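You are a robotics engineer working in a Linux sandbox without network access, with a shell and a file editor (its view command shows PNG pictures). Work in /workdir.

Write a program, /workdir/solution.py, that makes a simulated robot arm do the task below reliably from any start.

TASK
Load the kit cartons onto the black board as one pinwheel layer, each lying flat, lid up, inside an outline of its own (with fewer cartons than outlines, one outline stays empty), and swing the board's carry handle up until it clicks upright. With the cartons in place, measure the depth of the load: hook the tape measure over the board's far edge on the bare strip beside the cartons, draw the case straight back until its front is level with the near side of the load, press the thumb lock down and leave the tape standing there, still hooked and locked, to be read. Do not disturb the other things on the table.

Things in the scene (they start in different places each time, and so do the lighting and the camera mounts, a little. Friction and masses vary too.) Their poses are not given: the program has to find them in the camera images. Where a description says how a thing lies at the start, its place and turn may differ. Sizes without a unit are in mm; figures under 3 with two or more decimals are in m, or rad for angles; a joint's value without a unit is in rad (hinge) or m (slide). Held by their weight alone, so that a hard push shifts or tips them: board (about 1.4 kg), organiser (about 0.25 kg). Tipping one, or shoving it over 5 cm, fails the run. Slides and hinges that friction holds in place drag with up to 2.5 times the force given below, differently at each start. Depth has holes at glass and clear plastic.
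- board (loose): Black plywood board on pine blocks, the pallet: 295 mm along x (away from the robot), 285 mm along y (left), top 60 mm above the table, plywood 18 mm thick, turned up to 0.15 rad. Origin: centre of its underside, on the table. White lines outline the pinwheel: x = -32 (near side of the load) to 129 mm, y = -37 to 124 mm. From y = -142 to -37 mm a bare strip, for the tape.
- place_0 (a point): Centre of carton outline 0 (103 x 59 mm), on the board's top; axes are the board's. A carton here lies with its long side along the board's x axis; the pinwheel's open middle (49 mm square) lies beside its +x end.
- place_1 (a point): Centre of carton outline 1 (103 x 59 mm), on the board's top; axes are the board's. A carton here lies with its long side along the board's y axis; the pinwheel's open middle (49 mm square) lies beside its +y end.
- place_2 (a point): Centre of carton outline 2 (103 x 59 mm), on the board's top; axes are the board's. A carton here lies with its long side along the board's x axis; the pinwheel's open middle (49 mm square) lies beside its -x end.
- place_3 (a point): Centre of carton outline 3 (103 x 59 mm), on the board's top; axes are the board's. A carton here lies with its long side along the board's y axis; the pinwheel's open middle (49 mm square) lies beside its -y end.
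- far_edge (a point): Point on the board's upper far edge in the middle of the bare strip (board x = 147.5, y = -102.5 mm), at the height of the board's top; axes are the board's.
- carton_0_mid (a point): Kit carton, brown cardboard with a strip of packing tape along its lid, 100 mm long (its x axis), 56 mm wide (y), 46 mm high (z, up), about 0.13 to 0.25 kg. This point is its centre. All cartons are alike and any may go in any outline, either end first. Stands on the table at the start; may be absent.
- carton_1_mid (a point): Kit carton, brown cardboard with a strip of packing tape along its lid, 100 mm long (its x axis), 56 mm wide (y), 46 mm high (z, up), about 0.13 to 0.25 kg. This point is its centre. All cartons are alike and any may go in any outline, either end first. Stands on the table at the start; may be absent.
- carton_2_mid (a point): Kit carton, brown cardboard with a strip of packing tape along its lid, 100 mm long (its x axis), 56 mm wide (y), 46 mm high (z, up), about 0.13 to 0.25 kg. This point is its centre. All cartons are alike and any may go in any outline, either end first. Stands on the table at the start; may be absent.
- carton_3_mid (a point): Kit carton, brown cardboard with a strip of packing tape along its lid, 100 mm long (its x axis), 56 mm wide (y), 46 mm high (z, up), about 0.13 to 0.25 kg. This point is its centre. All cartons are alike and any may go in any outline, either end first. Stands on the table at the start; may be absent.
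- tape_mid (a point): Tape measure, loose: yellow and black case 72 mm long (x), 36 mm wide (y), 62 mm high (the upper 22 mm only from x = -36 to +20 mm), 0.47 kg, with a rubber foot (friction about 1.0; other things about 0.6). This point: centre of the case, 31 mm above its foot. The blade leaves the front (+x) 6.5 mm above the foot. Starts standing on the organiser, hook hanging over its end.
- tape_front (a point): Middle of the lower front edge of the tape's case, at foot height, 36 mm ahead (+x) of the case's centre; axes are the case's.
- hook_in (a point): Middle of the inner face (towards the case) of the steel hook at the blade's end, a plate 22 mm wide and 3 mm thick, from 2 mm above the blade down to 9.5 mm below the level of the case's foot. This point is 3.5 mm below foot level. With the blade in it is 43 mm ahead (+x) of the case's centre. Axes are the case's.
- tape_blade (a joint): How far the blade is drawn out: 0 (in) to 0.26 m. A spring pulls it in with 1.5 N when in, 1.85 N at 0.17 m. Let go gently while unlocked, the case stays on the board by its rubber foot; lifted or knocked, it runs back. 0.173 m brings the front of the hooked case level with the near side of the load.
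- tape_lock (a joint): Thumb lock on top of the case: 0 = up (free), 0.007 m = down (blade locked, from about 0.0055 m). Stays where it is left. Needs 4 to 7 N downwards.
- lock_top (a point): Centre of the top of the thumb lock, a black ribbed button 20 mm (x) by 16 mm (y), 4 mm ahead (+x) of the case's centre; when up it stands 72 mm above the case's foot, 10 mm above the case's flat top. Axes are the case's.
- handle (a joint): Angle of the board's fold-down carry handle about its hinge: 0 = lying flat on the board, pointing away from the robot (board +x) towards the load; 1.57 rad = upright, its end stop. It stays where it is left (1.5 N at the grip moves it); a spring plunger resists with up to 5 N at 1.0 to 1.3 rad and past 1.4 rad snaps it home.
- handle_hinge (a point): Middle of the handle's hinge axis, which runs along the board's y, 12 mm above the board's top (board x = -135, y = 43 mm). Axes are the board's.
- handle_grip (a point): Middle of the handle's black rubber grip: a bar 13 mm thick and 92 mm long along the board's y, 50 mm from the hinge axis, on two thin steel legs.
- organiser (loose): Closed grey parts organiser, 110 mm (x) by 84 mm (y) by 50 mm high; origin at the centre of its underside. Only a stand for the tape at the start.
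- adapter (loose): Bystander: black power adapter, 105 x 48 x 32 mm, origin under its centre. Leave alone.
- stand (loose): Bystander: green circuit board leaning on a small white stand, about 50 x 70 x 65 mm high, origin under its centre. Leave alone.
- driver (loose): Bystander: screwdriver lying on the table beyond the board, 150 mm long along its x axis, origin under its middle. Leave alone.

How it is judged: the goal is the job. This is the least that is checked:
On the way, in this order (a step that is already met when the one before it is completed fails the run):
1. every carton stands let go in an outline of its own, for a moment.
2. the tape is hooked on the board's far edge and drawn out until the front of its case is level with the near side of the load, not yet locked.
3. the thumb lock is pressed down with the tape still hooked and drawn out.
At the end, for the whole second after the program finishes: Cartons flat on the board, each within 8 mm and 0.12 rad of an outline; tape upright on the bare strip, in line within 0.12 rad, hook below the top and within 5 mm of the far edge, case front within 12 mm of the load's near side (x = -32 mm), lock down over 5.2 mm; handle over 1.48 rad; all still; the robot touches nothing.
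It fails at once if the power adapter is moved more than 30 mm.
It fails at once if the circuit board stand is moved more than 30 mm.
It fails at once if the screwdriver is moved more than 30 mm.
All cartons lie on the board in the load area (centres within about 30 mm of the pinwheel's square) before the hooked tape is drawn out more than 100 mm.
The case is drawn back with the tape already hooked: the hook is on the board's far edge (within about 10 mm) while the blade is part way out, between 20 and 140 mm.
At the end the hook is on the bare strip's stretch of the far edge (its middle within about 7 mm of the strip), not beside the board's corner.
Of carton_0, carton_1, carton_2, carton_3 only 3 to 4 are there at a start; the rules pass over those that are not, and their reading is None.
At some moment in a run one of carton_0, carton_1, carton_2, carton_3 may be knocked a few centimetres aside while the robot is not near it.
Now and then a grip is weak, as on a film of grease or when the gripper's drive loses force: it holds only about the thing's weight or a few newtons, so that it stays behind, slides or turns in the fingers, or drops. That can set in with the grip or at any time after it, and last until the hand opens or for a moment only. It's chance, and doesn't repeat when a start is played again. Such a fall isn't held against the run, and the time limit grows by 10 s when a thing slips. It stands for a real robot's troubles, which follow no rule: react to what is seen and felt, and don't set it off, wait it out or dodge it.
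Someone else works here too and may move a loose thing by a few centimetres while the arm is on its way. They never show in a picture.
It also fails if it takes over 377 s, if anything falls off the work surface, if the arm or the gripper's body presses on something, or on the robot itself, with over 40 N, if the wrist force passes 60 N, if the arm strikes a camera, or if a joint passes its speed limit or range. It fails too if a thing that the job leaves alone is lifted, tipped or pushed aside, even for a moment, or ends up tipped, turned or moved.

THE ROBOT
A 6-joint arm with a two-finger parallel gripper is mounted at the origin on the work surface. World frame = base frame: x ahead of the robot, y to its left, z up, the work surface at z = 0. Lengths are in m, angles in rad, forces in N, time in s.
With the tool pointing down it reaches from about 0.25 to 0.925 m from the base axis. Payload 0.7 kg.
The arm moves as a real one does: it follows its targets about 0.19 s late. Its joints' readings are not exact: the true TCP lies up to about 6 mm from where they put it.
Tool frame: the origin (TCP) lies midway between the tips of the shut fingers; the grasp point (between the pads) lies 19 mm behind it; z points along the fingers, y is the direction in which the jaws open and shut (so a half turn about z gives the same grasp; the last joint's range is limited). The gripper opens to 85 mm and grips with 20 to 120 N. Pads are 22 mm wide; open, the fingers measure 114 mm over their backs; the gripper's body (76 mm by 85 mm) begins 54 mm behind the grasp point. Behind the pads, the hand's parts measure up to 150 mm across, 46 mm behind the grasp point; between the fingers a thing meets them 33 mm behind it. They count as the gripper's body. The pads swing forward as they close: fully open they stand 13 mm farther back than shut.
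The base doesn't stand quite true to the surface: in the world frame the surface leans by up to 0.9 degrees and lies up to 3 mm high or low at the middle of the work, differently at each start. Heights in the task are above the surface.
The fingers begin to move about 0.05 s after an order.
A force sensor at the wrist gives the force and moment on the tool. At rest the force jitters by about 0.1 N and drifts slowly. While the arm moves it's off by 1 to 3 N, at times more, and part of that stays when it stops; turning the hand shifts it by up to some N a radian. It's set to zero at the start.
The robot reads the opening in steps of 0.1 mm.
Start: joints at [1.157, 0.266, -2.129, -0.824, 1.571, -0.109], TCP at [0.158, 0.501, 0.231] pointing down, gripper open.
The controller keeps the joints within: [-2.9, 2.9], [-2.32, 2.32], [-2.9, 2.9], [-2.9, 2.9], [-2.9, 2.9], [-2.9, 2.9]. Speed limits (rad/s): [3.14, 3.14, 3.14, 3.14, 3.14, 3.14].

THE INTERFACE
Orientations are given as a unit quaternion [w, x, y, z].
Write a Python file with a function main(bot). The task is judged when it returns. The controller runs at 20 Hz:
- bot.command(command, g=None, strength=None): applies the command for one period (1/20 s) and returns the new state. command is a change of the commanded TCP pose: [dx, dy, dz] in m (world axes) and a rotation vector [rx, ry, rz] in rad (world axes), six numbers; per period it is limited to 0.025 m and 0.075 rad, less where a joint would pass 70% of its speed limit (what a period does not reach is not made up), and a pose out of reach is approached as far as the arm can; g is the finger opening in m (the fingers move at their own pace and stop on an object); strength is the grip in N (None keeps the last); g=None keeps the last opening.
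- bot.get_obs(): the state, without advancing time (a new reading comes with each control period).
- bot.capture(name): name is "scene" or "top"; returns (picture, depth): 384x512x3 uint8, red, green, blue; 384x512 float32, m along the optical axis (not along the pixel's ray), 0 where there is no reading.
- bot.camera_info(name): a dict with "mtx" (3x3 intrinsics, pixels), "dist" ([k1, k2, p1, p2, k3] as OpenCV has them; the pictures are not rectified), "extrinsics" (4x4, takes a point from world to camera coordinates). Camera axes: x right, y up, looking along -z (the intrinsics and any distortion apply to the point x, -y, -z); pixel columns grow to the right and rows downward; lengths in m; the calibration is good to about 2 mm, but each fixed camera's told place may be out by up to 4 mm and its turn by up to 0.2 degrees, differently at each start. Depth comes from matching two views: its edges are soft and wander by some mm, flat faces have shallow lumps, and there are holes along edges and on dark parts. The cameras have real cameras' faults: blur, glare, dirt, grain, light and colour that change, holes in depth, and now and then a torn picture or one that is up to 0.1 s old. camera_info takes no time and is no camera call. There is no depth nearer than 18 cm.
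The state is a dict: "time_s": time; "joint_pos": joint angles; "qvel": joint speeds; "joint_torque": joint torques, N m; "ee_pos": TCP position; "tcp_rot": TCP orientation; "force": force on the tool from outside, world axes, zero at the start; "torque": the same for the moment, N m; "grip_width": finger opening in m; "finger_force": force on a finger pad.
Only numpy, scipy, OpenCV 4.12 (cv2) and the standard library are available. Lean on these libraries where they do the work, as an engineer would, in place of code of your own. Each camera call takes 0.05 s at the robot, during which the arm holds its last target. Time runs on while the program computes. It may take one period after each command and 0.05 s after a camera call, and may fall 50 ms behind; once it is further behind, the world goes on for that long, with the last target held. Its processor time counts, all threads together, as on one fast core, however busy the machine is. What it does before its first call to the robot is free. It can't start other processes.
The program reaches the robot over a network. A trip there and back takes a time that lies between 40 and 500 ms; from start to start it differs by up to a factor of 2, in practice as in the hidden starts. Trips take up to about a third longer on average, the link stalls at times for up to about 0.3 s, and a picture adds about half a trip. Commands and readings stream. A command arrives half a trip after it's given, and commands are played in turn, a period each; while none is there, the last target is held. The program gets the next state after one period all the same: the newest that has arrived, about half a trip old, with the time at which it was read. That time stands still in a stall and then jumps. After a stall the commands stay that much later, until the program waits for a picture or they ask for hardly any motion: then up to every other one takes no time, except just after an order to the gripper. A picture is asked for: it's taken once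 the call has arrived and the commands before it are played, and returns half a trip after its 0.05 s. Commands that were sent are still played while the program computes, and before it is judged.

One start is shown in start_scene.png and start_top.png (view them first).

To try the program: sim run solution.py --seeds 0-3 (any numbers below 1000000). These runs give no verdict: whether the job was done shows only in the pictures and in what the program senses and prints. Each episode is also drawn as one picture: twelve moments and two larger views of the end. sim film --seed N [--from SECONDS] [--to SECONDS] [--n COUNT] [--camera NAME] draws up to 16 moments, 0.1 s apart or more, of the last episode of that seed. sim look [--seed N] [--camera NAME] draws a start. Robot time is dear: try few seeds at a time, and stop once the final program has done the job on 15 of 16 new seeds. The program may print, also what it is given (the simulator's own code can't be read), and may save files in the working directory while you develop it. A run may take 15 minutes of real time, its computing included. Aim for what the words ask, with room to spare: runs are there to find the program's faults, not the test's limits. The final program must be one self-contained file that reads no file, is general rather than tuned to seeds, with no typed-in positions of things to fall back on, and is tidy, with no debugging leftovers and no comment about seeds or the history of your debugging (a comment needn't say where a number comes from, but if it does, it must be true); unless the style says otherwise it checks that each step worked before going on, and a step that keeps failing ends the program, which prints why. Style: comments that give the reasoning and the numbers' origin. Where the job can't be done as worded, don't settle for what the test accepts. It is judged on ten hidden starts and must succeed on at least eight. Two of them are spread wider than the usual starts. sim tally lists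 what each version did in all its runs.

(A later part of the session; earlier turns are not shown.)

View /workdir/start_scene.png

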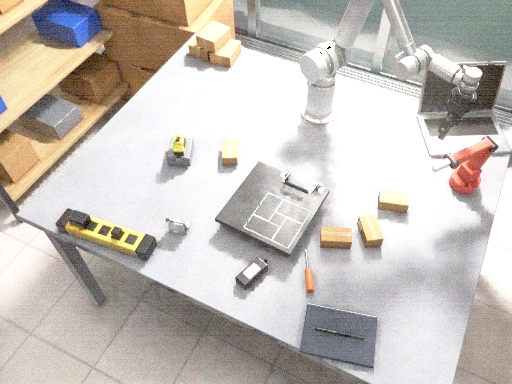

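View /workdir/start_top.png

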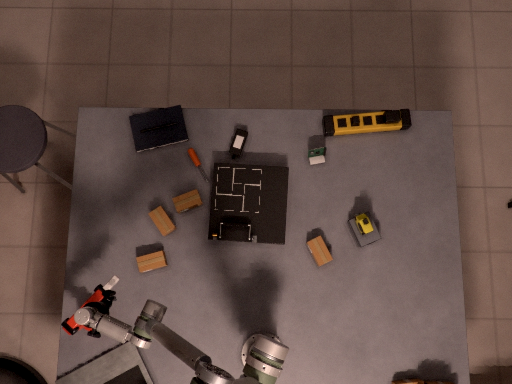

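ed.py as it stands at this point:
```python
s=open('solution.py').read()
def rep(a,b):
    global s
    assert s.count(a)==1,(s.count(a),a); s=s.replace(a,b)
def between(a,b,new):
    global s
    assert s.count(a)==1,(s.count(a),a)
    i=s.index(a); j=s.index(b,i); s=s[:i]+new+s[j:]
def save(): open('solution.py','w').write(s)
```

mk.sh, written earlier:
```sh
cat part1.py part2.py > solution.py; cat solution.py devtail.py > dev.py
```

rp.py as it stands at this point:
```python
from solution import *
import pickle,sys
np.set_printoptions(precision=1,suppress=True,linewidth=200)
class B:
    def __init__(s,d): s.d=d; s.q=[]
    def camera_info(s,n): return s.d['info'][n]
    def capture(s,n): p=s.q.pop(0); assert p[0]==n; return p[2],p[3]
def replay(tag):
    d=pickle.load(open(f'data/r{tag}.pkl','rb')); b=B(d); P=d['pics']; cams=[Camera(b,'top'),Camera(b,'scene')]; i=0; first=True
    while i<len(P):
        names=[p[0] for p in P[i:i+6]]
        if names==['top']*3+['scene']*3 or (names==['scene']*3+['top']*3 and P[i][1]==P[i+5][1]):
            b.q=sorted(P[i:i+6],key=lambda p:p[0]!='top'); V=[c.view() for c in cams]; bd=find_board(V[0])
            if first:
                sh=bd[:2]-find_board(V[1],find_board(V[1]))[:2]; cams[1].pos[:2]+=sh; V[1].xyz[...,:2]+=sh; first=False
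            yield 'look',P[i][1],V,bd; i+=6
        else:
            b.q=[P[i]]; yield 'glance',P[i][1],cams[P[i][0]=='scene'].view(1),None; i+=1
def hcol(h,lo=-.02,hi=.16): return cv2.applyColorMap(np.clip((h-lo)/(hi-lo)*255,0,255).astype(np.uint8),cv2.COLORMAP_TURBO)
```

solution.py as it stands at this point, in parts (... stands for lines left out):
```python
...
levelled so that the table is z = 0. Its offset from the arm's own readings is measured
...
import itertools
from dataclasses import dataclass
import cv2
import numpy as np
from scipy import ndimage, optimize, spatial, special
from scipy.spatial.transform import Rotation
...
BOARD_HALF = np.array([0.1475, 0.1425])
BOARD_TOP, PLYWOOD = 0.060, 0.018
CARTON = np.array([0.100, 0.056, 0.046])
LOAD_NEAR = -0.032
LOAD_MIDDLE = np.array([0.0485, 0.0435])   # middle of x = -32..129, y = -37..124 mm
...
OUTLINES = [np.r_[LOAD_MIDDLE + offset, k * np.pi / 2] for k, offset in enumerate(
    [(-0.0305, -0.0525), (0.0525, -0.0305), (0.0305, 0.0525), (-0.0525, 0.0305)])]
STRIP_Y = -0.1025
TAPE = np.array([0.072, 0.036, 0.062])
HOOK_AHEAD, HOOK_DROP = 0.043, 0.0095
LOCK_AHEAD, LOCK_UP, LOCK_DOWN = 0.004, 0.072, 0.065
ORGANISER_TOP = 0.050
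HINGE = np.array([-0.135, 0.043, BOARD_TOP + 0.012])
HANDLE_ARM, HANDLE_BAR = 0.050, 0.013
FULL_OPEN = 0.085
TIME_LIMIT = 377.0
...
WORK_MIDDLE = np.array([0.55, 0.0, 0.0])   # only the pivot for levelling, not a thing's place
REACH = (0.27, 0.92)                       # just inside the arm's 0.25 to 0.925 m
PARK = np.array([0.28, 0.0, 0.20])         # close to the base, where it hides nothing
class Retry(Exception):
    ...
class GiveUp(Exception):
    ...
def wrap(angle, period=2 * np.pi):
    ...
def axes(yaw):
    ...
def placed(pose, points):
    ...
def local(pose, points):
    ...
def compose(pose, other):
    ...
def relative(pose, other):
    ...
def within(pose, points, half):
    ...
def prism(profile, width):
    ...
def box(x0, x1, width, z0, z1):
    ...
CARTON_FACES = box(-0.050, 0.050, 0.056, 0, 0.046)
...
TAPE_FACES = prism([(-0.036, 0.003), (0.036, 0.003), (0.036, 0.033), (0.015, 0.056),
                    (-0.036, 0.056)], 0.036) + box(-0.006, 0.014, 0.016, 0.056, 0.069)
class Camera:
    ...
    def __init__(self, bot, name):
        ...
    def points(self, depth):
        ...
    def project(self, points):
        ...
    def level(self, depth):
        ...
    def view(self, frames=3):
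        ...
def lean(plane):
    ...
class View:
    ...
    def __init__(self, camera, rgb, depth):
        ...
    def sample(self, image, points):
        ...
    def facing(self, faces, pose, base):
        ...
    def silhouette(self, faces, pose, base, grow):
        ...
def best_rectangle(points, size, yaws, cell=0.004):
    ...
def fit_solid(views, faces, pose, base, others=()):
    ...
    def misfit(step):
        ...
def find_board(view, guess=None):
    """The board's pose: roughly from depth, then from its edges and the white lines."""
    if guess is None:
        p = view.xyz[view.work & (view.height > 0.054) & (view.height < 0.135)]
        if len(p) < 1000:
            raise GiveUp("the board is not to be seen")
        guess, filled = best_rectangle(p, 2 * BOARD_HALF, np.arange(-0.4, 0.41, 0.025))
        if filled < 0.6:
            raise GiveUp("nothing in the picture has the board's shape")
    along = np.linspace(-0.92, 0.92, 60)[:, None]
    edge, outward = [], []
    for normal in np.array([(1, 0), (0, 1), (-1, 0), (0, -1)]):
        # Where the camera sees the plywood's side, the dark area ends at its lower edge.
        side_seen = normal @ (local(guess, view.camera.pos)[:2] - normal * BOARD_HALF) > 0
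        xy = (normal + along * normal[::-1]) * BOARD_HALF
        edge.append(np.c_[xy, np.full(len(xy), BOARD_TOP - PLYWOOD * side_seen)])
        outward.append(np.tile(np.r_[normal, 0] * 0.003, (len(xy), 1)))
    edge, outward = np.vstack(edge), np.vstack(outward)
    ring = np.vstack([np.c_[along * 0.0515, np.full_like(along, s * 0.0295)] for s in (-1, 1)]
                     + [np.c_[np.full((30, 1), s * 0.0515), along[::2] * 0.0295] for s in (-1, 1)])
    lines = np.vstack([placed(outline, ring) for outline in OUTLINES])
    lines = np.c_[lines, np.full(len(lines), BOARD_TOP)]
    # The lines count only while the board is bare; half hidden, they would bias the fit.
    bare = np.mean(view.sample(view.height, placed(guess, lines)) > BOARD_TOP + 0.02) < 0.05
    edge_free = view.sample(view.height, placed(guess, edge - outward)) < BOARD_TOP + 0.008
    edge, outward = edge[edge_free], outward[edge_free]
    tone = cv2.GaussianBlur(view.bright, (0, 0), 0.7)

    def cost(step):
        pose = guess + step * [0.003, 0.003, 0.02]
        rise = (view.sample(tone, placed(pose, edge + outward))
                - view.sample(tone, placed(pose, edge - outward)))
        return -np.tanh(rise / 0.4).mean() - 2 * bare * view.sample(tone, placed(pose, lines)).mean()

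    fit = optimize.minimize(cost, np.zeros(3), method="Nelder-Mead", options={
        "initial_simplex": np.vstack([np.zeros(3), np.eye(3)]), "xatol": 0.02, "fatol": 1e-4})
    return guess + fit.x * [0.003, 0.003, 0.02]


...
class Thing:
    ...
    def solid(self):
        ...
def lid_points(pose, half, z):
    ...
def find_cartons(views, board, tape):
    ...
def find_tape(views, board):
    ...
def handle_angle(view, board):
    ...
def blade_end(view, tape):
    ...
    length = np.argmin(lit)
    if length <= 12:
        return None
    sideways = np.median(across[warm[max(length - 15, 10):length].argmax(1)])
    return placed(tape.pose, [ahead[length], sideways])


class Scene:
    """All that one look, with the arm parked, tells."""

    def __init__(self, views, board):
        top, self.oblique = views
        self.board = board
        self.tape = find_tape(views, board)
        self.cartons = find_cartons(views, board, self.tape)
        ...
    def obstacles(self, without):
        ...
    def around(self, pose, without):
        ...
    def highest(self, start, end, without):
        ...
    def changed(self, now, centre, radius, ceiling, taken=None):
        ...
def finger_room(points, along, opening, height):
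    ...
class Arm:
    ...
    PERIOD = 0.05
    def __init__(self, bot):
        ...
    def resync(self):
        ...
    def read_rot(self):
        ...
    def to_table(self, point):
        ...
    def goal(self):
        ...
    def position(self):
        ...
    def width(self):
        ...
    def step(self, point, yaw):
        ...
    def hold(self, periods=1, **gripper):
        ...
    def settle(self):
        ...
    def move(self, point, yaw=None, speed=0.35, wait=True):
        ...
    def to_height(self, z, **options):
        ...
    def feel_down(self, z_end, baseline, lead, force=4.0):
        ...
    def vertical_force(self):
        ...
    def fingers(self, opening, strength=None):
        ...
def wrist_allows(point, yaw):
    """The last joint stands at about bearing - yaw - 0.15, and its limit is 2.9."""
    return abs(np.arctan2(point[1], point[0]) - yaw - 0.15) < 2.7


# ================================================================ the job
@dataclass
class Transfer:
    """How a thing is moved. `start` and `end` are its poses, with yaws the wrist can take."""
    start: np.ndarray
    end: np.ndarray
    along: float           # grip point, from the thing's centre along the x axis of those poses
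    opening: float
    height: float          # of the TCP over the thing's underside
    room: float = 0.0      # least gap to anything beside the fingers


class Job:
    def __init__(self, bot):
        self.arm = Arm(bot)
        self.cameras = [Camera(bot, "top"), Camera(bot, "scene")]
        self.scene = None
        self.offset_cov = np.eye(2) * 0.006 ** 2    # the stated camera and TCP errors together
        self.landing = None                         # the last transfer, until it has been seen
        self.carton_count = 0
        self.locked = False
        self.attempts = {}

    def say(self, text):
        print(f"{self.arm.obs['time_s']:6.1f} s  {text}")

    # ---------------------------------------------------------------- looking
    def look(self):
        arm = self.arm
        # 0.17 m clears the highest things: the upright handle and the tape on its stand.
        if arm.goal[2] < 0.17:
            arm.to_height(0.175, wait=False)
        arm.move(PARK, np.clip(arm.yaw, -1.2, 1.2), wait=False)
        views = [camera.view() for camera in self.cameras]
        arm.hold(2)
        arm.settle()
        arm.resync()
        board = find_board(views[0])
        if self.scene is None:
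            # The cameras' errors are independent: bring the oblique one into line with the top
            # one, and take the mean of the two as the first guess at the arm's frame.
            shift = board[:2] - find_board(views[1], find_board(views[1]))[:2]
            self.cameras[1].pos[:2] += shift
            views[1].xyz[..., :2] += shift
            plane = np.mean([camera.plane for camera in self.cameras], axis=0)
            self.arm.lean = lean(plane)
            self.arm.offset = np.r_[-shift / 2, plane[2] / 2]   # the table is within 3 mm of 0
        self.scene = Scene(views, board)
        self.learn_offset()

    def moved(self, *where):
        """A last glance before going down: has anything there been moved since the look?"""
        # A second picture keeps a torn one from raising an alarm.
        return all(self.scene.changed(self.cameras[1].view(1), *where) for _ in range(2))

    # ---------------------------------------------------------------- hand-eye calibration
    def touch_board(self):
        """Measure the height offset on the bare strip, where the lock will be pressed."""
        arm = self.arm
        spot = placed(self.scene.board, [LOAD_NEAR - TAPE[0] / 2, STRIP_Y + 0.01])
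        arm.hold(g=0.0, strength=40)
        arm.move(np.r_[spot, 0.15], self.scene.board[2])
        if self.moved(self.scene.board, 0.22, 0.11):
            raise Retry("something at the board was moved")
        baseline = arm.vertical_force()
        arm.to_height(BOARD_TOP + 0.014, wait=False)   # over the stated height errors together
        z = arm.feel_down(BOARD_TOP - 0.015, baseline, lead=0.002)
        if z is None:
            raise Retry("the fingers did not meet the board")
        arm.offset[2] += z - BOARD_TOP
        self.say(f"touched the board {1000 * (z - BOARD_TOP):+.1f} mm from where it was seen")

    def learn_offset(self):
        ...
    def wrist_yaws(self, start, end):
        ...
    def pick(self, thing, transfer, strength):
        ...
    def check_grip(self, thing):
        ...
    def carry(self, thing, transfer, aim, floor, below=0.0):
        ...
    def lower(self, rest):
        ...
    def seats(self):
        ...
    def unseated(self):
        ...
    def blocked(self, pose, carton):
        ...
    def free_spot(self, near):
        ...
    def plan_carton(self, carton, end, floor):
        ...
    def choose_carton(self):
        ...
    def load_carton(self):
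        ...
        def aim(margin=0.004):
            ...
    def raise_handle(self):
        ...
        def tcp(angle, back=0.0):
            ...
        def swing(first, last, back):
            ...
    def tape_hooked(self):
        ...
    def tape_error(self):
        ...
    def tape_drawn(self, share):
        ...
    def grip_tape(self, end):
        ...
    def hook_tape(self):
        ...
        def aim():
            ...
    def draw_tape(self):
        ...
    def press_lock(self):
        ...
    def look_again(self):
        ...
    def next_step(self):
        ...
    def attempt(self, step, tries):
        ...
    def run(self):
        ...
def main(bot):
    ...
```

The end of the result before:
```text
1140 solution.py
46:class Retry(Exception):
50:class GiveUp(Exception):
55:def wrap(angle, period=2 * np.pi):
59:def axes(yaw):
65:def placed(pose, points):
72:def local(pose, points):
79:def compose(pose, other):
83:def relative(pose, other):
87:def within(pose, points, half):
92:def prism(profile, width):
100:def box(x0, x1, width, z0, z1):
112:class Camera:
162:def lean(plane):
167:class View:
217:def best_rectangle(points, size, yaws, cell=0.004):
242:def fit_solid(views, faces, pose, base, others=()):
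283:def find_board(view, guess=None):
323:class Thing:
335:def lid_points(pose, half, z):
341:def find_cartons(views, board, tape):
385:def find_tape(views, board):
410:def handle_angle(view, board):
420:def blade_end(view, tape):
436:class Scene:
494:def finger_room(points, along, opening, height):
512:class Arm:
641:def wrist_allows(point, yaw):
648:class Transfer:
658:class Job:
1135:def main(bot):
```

```bash
cd /workdir; cat > e2.py <<'E'
from ed import *
rep('''class Scene:
''','''def find_hand(view, expected):
    """The middle of the open hand, whose black knuckles stand out either side along y.

    `expected` is where the arm puts the point between them. None if they are not seen.
    """
    along, across = np.arange(-0.045, 0.0451, 0.001), np.arange(-0.105, 0.1051, 0.001)
    grid = np.stack(np.meshgrid(along, across, 0.0, indexing="ij"), -1)[:, :, 0] + expected
    tone = view.sample(view.bright, grid)
    tips = []
    for side in (-1, 1):
        outer = side * across > 0.035
        table = np.median(tone[:, side * across > 0.095])
        dark = (tone < 0.55 * table) & outer
        if not 100 < dark.sum() < 2500:
            return None
        points = grid[dark][:, :2]
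        reach = np.percentile(side * points[:, 1], 97)
        tips.append([np.median(points[side * points[:, 1] > reach - 0.02, 0]), side * reach])
    span = np.subtract(*tips[::-1])
    return np.mean(tips, axis=0) if np.allclose(span, [0, 0.147], atol=0.012) else None


class Scene:
''')
rep('''        arm.move(PARK, np.clip(arm.yaw, -1.2, 1.2), wait=False)
''','''        first = self.scene is None
        arm.move(PARK, 0.0 if first else np.clip(arm.yaw, -1.2, 1.2), wait=first)
''')
between("        if self.scene is None:\n","        self.scene = Scene(views, board)",'''        if first:
            self.align(views, board)
''')
rep('''    def touch_board(self):''','''    def align(self, views, board):
        """First guess at the arm's frame, good enough for the open jaws to straddle a carton."""
        arm = self.arm
        shift = board[:2] - find_board(views[1], find_board(views[1]))[:2]
        self.cameras[1].pos[:2] += shift             # the oblique camera now agrees with the top one
        views[1].xyz[..., :2] += shift
        # The two cameras' errors are independent, so their mean is nearer the truth.
        plane = np.mean([camera.plane for camera in self.cameras], axis=0)
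        arm.lean = lean(plane)
        arm.offset = np.r_[-shift / 2, plane[2] / 2]   # halved: the table is within 3 mm of z = 0
        knuckles = arm.position + [0, 0, 0.065]      # 19 + 46 mm behind the TCP
        seen = find_hand(views[0], knuckles)
        print("prior", arm.offset * 1000)
        if seen is not None:
            arm.offset[:2] += knuckles[:2] - seen
            self.offset_cov = np.eye(2) * 0.004 ** 2
        self.say(f"hand {'not ' if seen is None else ''}sighted; "
                 f"hand-eye offset {np.round(1000 * arm.offset, 1)} mm")

    def touch_board(self):''')
rep("    edge, outward = edge[edge_free], outward[edge_free]\n",'''    coloured = cv2.dilate((view.brown | view.yellow).astype(np.uint8), np.ones((5, 5)))
    edge_free &= view.sample(coloured, placed(guess, edge)) < 0.5
    edge, outward = edge[edge_free], outward[edge_free]
''')
save()
E
python3 e2.py; python3 - <<'E'
s=open('/workdir/devtail.py').read()
i=s.index("    finally:")
s=s[:i]+'''    finally:
        pickle.dump({'log':r.log,'n':len(r.pics),'info':{c:bot.camera_info(c) for c in('top','scene')}},open('data/r%s.pkl'%tag,'wb'))
        for i in range(0,len(r.pics),30): pickle.dump(r.pics[i:i+30],open('data/r%s_%d.pkl'%(tag,i),'wb'))
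'''
open('/workdir/devtail.py','w').write(s)
s=open('/workdir/rp.py').read()
s=s.replace("P=d['pics'];","P=sum([pickle.load(open(f'data/r{tag}_{i}.pkl','rb')) for i in range(0,d['n'],30)],[]);")
open('/workdir/rp.py','w').write(s)
E
sh mk.sh; sim run dev.py --seeds 2-5 | tee out1.txt | cut -c1-230
```

```text
seed 2: ran (207.17 s, 5.37 s of it while the program computed)
  peaks (forces smoothed over 0.04 s; joint_speed as a share of its limit): {'wrist_N': 40.37, 'joint_speed': 0.5}; upsets: ['carton_0 was moved 19 mm at 52.0 s', 'carton_3 knocked at 67.3 s']
  printed:
    tag 53586
    prior [-3.50035295  2.9603999  -0.39487322]
       4.3 s  hand sighted; hand-eye offset [-6.5 -3.  -0.4] mm
      10.6 s  touched the board +0.0 mm from where it was seen
      11.3 s     -> load_carton seats {} n=4 lvl=TTTT handle 0.15 board [ 0.5489  0.0613 -0.1222] tape [ 0.0375 -0.2485  0.4125] True blade None
      11.3 s  carton at [ 0.554 -0.367  1.087] to outline 3, gripped 0 mm off centre, 15 mm of room
      34.4 s  carton landed [-0.8  4.9] mm from its aim; hand-eye offset now [-5.5 -5.7 -0.4] mm
      34.4 s     -> load_carton seats {3: (5.5, 0.004)} n=4 lvl=TTTT handle 0.17 board [ 0.551   0.0615 -0.1214] tape [ 0.0353 -0.2489  0.4115] True blade None
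      34.4 s  carton at [0.553 0.14  4.595] to outline 3, gripped 0 mm off centre, 15 mm of room
      47.9 s  carton landed [0.1 0.1] mm from its aim; hand-eye offset now [-5.5 -5.7 -0.4] mm
      47.9 s     -> load_carton seats {3: (0.2, 0.003)} n=4 lvl=TTTT handle 0.18 board [ 0.5509  0.0616 -0.1211] tape [ 0.0353 -0.249   0.4072] True blade None
      47.9 s  carton at [0.368 0.317 0.592] to outline 2, gripped 0 mm off centre, 15 mm of room
      69.4 s  carton landed [-8.  16.6] mm from its aim; hand-eye offset now [-5.5 -5.7 -0.4] mm
      69.4 s     -> load_carton seats {2: (18.4, 0.09), 3: (2.7, 0.076)} n=4 lvl=TTTT handle 0.16 board [ 0.551   0.0616 -0.1201] tape [ 0.0349 -0.2491  0.4072] True blade None
      69.4 s  carton at [ 0.633  0.164 -0.03 ] to outline 2, gripped 0 mm off centre, 15 mm of room
      88.6 s  carton landed [ 0.6 -0.9] mm from its aim; hand-eye offset now [-5.5 -5.  -0.4] mm
      88.6 s     -> load_carton seats {2: (0.5, 0.015), 3: (6.2, 0.108)} n=4 lvl=TTTT handle 0.16 board [ 0.5514  0.0614 -0.1237] tape [ 0.0356 -0.2488  0.414 ] True blade None
      88.6 s  carton at [0.55  0.137 4.696] to outline 3, gripped 31 mm off centre, 5 mm of room
     102.4 s  carton landed [-1.3 -0.3] mm from its aim; hand-eye offset now [-4.6 -5.1 -0.4] mm
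     102.4 s     -> load_carton seats {2: (0.6, 0.014), 3: (1.3, 0.008)} n=4 lvl=TTTT handle 0.16 board [ 0.5513  0.0616 -0.1228] tape [ 0.0353 -0.2489  0.4098] True blade None
     102.4 s  carton at [0.526 0.351 0.642] to outline 1, gripped -26 mm off centre, 15 mm of room
     124.1 s  carton landed [0.1 3. ] mm from its aim; hand-eye offset now [-4.3 -5.4 -0.4] mm
     124.1 s     -> load_carton seats {1: (3.3, 0.009), 2: (0.4, 0.013), 3: (2.1, 0.008)} n=4 lvl=TTTT handle 0.16 board [ 0.552   0.0613 -0.1234] tape [ 0.0348 -0.2488  0.4116] True blade None
     124.1 s  carton at [0.615 0.324 0.804] to outline 0, gripped 26 mm off centre, 9 mm of room
     144.4 s  carton landed [ 3.6 -0.9] mm from its aim; hand-eye offset now [-4.4 -4.8 -0.4] mm
     144.4 s     -> raise_handle seats {0: (3.7, 0.003), 1: (3.3, 0.013), 2: (0.5, 0.011), 3: (2.1, 0.009)} n=4 lvl=TTTT handle 0.17 board [ 0.552   0.0614 -0.1243] tape [ 0.0349 -0.2489  0.4126] True blade None
     159.9 s     -> hook_tape seats {0: (3.6, 0.01), 1: (3.4, 0.011), 2: (0.9, 0.013), 3: (2.3, 0.005)} n=4 lvl=TTTT handle 1.59 board [ 0.5533  0.0611 -0.1234] tape [ 0.0335 -0.2487  0.4143] True blade None
     159.9 s  tape at [ 0.556 -0.19   0.291] to the far edge
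     179.8 s     -> draw_tape seats {0: (2.8, 0.002), 1: (3.3, 0.007), 2: (1.1, 0.008), 3: (2.6, 0.001)} n=4 lvl=TTTT handle 1.57 board [ 0.554   0.0608 -0.1201] tape [ 0.1127 -0.1018 -0.0012] True blade None
     196.9 s     -> press_lock seats {0: (2.9, 0.0), 1: (3.4, 0.015), 2: (1.2, 0.011), 3: (2.5, 0.004)} n=4 lvl=TTTT handle 1.58 board [ 0.5539  0.0608 -0.1205] tape [-0.067  -0.1026  0.0107] True blade [ 0.143  -0.1064]
     202.5 s  lock pressed to 65.1 mm over the board
     205.5 s     -> None seats {0: (3.2, 0.005), 1: (3.2, 0.014), 2: (1.0, 0.008), 3: (2.4, 0.003)} n=4 lvl=TTTT handle 1.60 board [ 0.5538  0.061  -0.1197] tape [-0.0664 -0.1027  0.0089] True blade [ 0.1437 -0.1068]
     205.5 s  done: cartons off by 3.2 mm / 0.005 rad, 3.2 mm / 0.014 rad, 1.0 mm / 0.008 rad, 2.4 mm / 0.003 rad; handle at 1.60 rad; tape front off by +1.6 mm, turned -0.020 rad, locked
seed 3: ran (199.5 s, 5.28 s of it while the program computed)
  peaks (forces smoothed over 0.04 s; joint_speed as a share of its limit): {'wrist_N': 35.1, 'joint_speed': 0.35}; upsets: ['carton_0 was moved 25 mm at 12.5 s', 'carton_2 knocked at 36.8 s']
  printed:
    tag 28212
    prior [ 0.83129228  1.71301048 -0.74027712]
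       4.2 s  hand sighted; hand-eye offset [-1.7  1.7 -0.7] mm
      10.8 s  touched the board -1.7 mm from where it was seen
      11.6 s     -> load_carton seats {} n=3 lvl=TTT handle 0.00 board [ 0.5528 -0.0199  0.027 ] tape [0.0509 0.2662 0.6484] True blade None
      11.6 s  carton at [0.455 0.446 0.79 ] to outline 3, gripped 0 mm off centre, 15 mm of room
      23.9 s  something near the goal was moved; looking again
      38.0 s  carton landed [-20.3  50.8] mm from its aim; hand-eye offset now [-1.7  1.7 -2.5] mm
      38.0 s     -> load_carton seats {} n=3 lvl=TTT handle 0.00 board [ 0.5538 -0.0199  0.0253] tape [0.0495 0.2664 0.6508] True blade None
      38.0 s  carton at [0.526 0.105 1.627] to outline 3, gripped -12 mm off centre, 15 mm of room
      54.2 s  carton landed [-1.3  1.8] mm from its aim; hand-eye offset now [-0.4  1.7 -2.5] mm
      54.2 s     -> load_carton seats {3: (2.2, 0.028)} n=3 lvl=TTT handle 0.00 board [ 0.5538 -0.0199  0.025 ] tape [0.0495 0.2664 0.6507] True blade None
      54.2 s  carton at [0.443 0.244 1.355] to outline 2, gripped 0 mm off centre, 15 mm of room
      77.0 s  carton landed [-1.1  2.9] mm from its aim; hand-eye offset now [-0.5 -1.  -2.5] mm
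      77.0 s     -> load_carton seats {2: (4.3, 0.017), 3: (3.4, 0.036)} n=3 lvl=TTT handle 0.00 board [ 0.5554 -0.0199  0.0224] tape [0.0473 0.2667 0.6523] True blade None
      77.0 s  carton at [0.629 0.081 3.181] to outline 2, gripped 0 mm off centre, 15 mm of room
      91.1 s  carton landed [0.6 0.2] mm from its aim; hand-eye offset now [-0.5 -1.1 -2.5] mm
      91.1 s     -> load_carton seats {2: (0.8, 0.0), 3: (3.1, 0.025)} n=3 lvl=TTT handle 0.00 board [ 0.5552 -0.0199  0.0225] tape [0.0475 0.2666 0.6522] True blade None
      91.1 s  carton at [ 0.659 -0.243  0.424] to outline 1, gripped 0 mm off centre, 12 mm of room
     100.1 s  load_carton broke off: it slipped in the fingers
     103.8 s     -> load_carton seats {2: (1.3, 0.001), 3: (2.7, 0.031)} n=3 lvl=TTT handle 0.00 board [ 0.5547 -0.0199  0.0225] tape [0.0481 0.2666 0.6517] True blade None
     103.8 s  carton at [ 0.659 -0.242  0.44 ] to outline 1, gripped 0 mm off centre, 13 mm of room
     112.6 s  load_carton broke off: it slipped in the fingers
     116.5 s     -> load_carton seats {2: (1.3, 0.001), 3: (2.6, 0.028)} n=3 lvl=TTT handle 0.00 board [ 0.5547 -0.0199  0.0225] tape [0.0481 0.2666 0.6522] True blade None
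     116.5 s  carton at [ 0.659 -0.242  0.454] to outline 1, gripped 0 mm off centre, 13 mm of room
     137.1 s  carton landed [-0.4 -1.5] mm from its aim; hand-eye offset now [-0.3 -0.9 -2.5] mm
     137.1 s     -> raise_handle seats {1: (2.0, 0.006), 2: (0.5, 0.004), 3: (3.4, 0.029)} n=3 lvl=TTT handle 0.00 board [ 0.5555 -0.0199  0.0225] tape [0.0473 0.2666 0.6523] True blade None
     151.9 s     -> hook_tape seats {1: (2.1, 0.005), 2: (0.6, 0.004), 3: (3.5, 0.043)} n=3 lvl=TTT handle 1.56 board [ 0.5567 -0.0194  0.0193] tape [0.0452 0.2664 0.6548] True blade None
     151.9 s  tape at [0.597 0.248 0.674] to the far edge
     171.7 s     -> draw_tape seats {1: (2.4, 0.009), 2: (0.6, 0.003), 3: (3.4, 0.034)} n=3 lvl=TTT handle 1.56 board [ 0.557  -0.0195  0.0223] tape [ 0.117  -0.1021  0.0424] True blade None
     189.2 s     -> press_lock seats {1: (2.2, 0.009), 2: (0.6, 0.0), 3: (3.3, 0.038)} n=3 lvl=TTT handle 1.60 board [ 0.5568 -0.0194  0.0204] tape [-0.0662 -0.1029  0.0131] True blade [ 0.1438 -0.1041]
     194.6 s  lock pressed to 65.1 mm over the board
     197.7 s     -> None seats {1: (2.4, 0.01), 2: (0.6, 0.001), 3: (3.4, 0.036)} n=3 lvl=TTT handle 1.56 board [ 0.5569 -0.0194  0.0208] tape [-0.0663 -0.1029  0.0172] True blade [ 0.1438 -0.1053]
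     197.7 s  done: cartons off by 2.4 mm / 0.010 rad, 0.6 mm / 0.001 rad, 3.4 mm / 0.036 rad; handle at 1.56 rad; tape front off by +1.7 mm, turned -0.011 rad, locked
seed 4: ran (147.78 s, 3.29 s of it while the program computed)
  peaks (forces smoothed over 0.04 s; joint_speed as a share of its limit): {'wrist_N': 33.75, 'joint_speed': 0.47}
  printed:
    tag 4844
    prior [0.65422602 1.54740478 1.81621062]
       4.5 s  hand sighted; hand-eye offset [ 4.7 -1.   1.8] mm
      10.5 s  touched the board +1.8 mm from where it was seen
      11.2 s     -> load_carton seats {} n=3 lvl=TTT handle 0.21 board [ 0.5716  0.0476 -0.1296] tape [-0.1129 -0.3459  0.2165] True blade None
      11.2 s  carton at [0.5   0.398 2.645] to outline 3, gripped 0 mm off centre, 15 mm of room
      30.8 s  carton landed [0.4 4.5] mm from its aim; hand-eye offset now [ 4.5 -3.7  3.6] mm
      30.8 s     -> load_carton seats {3: (4.8, 0.007)} n=3 lvl=TTT handle 0.22 board [ 0.5736  0.0478 -0.1336] tape [-0.1136 -0.3468  0.2183] True blade None
      30.8 s  carton at [0.578 0.126 4.586] to outline 3, gripped 0 mm off centre, 14 mm of room
      44.5 s  carton landed [0.  0.1] mm from its aim; hand-eye offset now [ 4.5 -3.7  3.6] mm
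      44.5 s     -> load_carton seats {3: (0.2, 0.005)} n=3 lvl=TTT handle 0.20 board [ 0.5735  0.0478 -0.1334] tape [-0.1136 -0.3468  0.218 ] True blade None
      44.5 s  carton at [ 0.557 -0.179  0.292] to outline 2, gripped 0 mm off centre, 15 mm of room
      65.1 s  carton landed [-0.4 -1.1] mm from its aim; hand-eye offset now [ 4.7 -2.8  3.6] mm
      65.1 s     -> load_carton seats {2: (1.1, 0.002), 3: (0.2, 0.007)} n=3 lvl=TTT handle 0.15 board [ 0.5734  0.0477 -0.1332] tape [-0.1136 -0.3466  0.2188] True blade None
      65.1 s  carton at [0.458 0.274 0.237] to outline 1, gripped 0 mm off centre, 9 mm of room
      85.8 s  carton landed [-0.1  2.7] mm from its aim; hand-eye offset now [ 5.1 -3.1  3.6] mm
      85.8 s     -> raise_handle seats {1: (3.0, 0.018), 2: (1.4, 0.001), 3: (0.9, 0.011)} n=3 lvl=TTT handle 0.20 board [ 0.5743  0.0477 -0.1339] tape [-0.1141 -0.3468  0.2192] True blade None
     100.2 s     -> hook_tape seats {1: (3.1, 0.014), 2: (1.6, 0.004), 3: (0.9, 0.006)} n=3 lvl=TTT handle 1.52 board [ 0.5754  0.0471 -0.1304] tape [-0.1166 -0.346   0.2142] True blade None
     100.2 s  tape at [ 0.415 -0.281  0.084] to the far edge
     119.6 s     -> draw_tape seats {1: (3.2, 0.012), 2: (2.1, 0.004), 3: (1.3, 0.004)} n=3 lvl=TTT handle 1.60 board [ 0.576  0.047 -0.128] tape [ 0.1135 -0.1024  0.043 ] True blade None
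     137.3 s     -> press_lock seats {1: (3.0, 0.011), 2: (1.8, 0.004), 3: (1.0, 0.004)} n=3 lvl=TTT handle 1.57 board [ 0.5757  0.0471 -0.1285] tape [-0.0669 -0.1031  0.0013] True blade [ 0.1431 -0.1068]
     142.9 s  lock pressed to 65.2 mm over the board
     145.9 s     -> None seats {1: (3.2, 0.009), 2: (1.9, 0.005), 3: (1.0, 0.004)} n=3 lvl=TTT handle 1.58 board [ 0.5758  0.0471 -0.1278] tape [-0.0668 -0.1032  0.0066] True blade [ 0.1412 -0.1078]
     145.9 s  done: cartons off by 3.2 mm / 0.009 rad, 1.9 mm / 0.005 rad, 1.0 mm / 0.004 rad; handle at 1.58 rad; tape front off by +1.2 mm, turned -0.022 rad, locked
seed 5: ran (200.67 s, 4.88 s of it while the program computed)
  peaks (forces smoothed over 0.04 s; joint_speed as a share of its limit): {'wrist_N': 34.43, 'joint_speed': 0.46}; upsets: ['carton_3 knocked at 75.4 s']
  printed:
    tag 61143
    prior [ 0.83924526 -0.84033234  0.69174856]
       4.5 s  hand sighted; hand-eye offset [ 0.8 -2.8  0.7] mm
      11.4 s  touched the board -1.5 mm from where it was seen
      12.2 s     -> load_carton seats {} n=4 lvl=TTTT handle 0.00 board [ 0.559  -0.0092 -0.0641] tape [-0.0175 -0.2862  0.2851] True blade None
      12.2 s  carton at [0.532 0.332 0.66 ] to outline 3, gripped 0 mm off centre, 15 mm of room
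      32.4 s  carton landed [-1.3 -2.1] mm from its aim; hand-eye offset now [ 2.  -2.2 -0.8] mm
      32.4 s     -> load_carton seats {3: (3.9, 0.004)} n=4 lvl=TTTT handle 0.00 board [ 0.5604 -0.0087 -0.0673] tape [-0.0178 -0.2869  0.2878] True blade None
      32.4 s  carton at [0.439 0.235 0.67 ] to outline 2, gripped 0 mm off centre, 15 mm of room
      54.2 s  carton landed [-0.1  2.4] mm from its aim; hand-eye offset now [ 2.  -4.  -0.8] mm
      54.2 s     -> load_carton seats {2: (2.4, 0.012), 3: (3.7, 0.008)} n=4 lvl=TTTT handle 0.00 board [ 0.5602 -0.0087 -0.0673] tape [-0.0178 -0.2867  0.2876] True blade None
      54.2 s  carton at [0.436 0.548 2.588] to outline 1, gripped 0 mm off centre, 15 mm of room
      77.7 s  carton landed [ 11.8 -25. ] mm from its aim; hand-eye offset now [ 2.  -4.  -0.8] mm
      77.7 s     -> load_carton seats {2: (2.9, 0.011), 3: (4.3, 0.013)} n=4 lvl=TTTT handle 0.00 board [ 0.5608 -0.0089 -0.0704] tape [-0.0174 -0.2868  0.2907] True blade None
      77.7 s  carton at [ 0.674 -0.028  1.509] to outline 1, gripped 0 mm off centre, 15 mm of room
      97.7 s  carton landed [-0.8 -0.6] mm from its aim; hand-eye offset now [ 2.6 -4.  -0.8] mm
      97.7 s     -> load_carton seats {1: (0.9, 0.007), 2: (3.5, 0.017), 3: (4.5, 0.013)} n=4 lvl=TTTT handle 0.00 board [ 0.5609 -0.009  -0.0721] tape [-0.017  -0.2866  0.2873] True blade None
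      97.7 s  carton at [0.558 0.063 4.654] to outline 3, gripped 26 mm off centre, 10 mm of room
     111.2 s  carton landed [ 0.7 -0.1] mm from its aim; hand-eye offset now [ 2.2 -4.  -0.8] mm
     111.2 s     -> load_carton seats {1: (0.9, 0.007), 2: (3.2, 0.018), 3: (1.0, 0.004)} n=4 lvl=TTTT handle 0.00 board [ 0.5608 -0.0089 -0.0704] tape [-0.0173 -0.2867  0.292 ] True blade None
     111.2 s  carton at [ 0.35  -0.414  3.068] to outline 0, gripped 31 mm off centre, 10 mm of room
     133.8 s  carton landed [-2.1 -0.1] mm from its aim; hand-eye offset now [ 2.2 -3.8 -0.8] mm
     133.8 s     -> raise_handle seats {0: (2.2, 0.029), 1: (0.7, 0.012), 2: (3.5, 0.017), 3: (0.7, 0.0)} n=4 lvl=TTTT handle 0.00 board [ 0.5609 -0.009  -0.0719] tape [-0.017  -0.2867  0.2918] True blade None
     150.0 s     -> hook_tape seats {0: (2.2, 0.031), 1: (0.9, 0.011), 2: (3.2, 0.014), 3: (0.9, 0.001)} n=4 lvl=TTTT handle 1.53 board [ 0.5609 -0.009  -0.0711] tape [-0.0174 -0.2866  0.2901] True blade None
     150.0 s  tape at [ 0.523 -0.294  0.219] to the far edge
     170.8 s     -> draw_tape seats {0: (2.4, 0.028), 1: (1.3, 0.01), 2: (2.7, 0.011), 3: (1.2, 0.002)} n=4 lvl=TTTT handle 1.49 board [ 0.5609 -0.0087 -0.0673] tape [ 0.1126 -0.101   0.0163] True blade None
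     189.5 s     -> press_lock seats {0: (2.3, 0.035), 1: (0.9, 0.013), 2: (3.5, 0.018), 3: (0.4, 0.005)} n=4 lvl=TTTT handle 1.54 board [ 0.561  -0.0088 -0.0739] tape [-0.0657 -0.0975  0.0309] True blade [ 0.1463 -0.097 ]
     195.4 s  lock pressed to 65.1 mm over the board
     198.6 s     -> None seats {0: (2.5, 0.035), 1: (0.9, 0.014), 2: (3.3, 0.018), 3: (0.7, 0.002)} n=4 lvl=TTTT handle 1.51 board [ 0.561  -0.0088 -0.0723] tape [-0.0658 -0.0976  0.0485] True blade [ 0.1465 -0.0973]
     198.6 s  done: cartons off by 2.5 mm / 0.035 rad, 0.9 mm / 0.014 rad, 3.3 mm / 0.018 rad, 0.7 mm / 0.002 rad; handle at 1.51 rad; tape front off by +2.2 mm, turned +0.001 rad, locked
seed 2 drawn, picture: /workdir/pics/film_17_2.png
seed 3 drawn, picture: /workdir/pics/film_17_3.png
seed 4 drawn, picture: /workdir/pics/film_17_4.png
seed 5 drawn, picture: /workdir/pics/film_17_5.png
4 run
```

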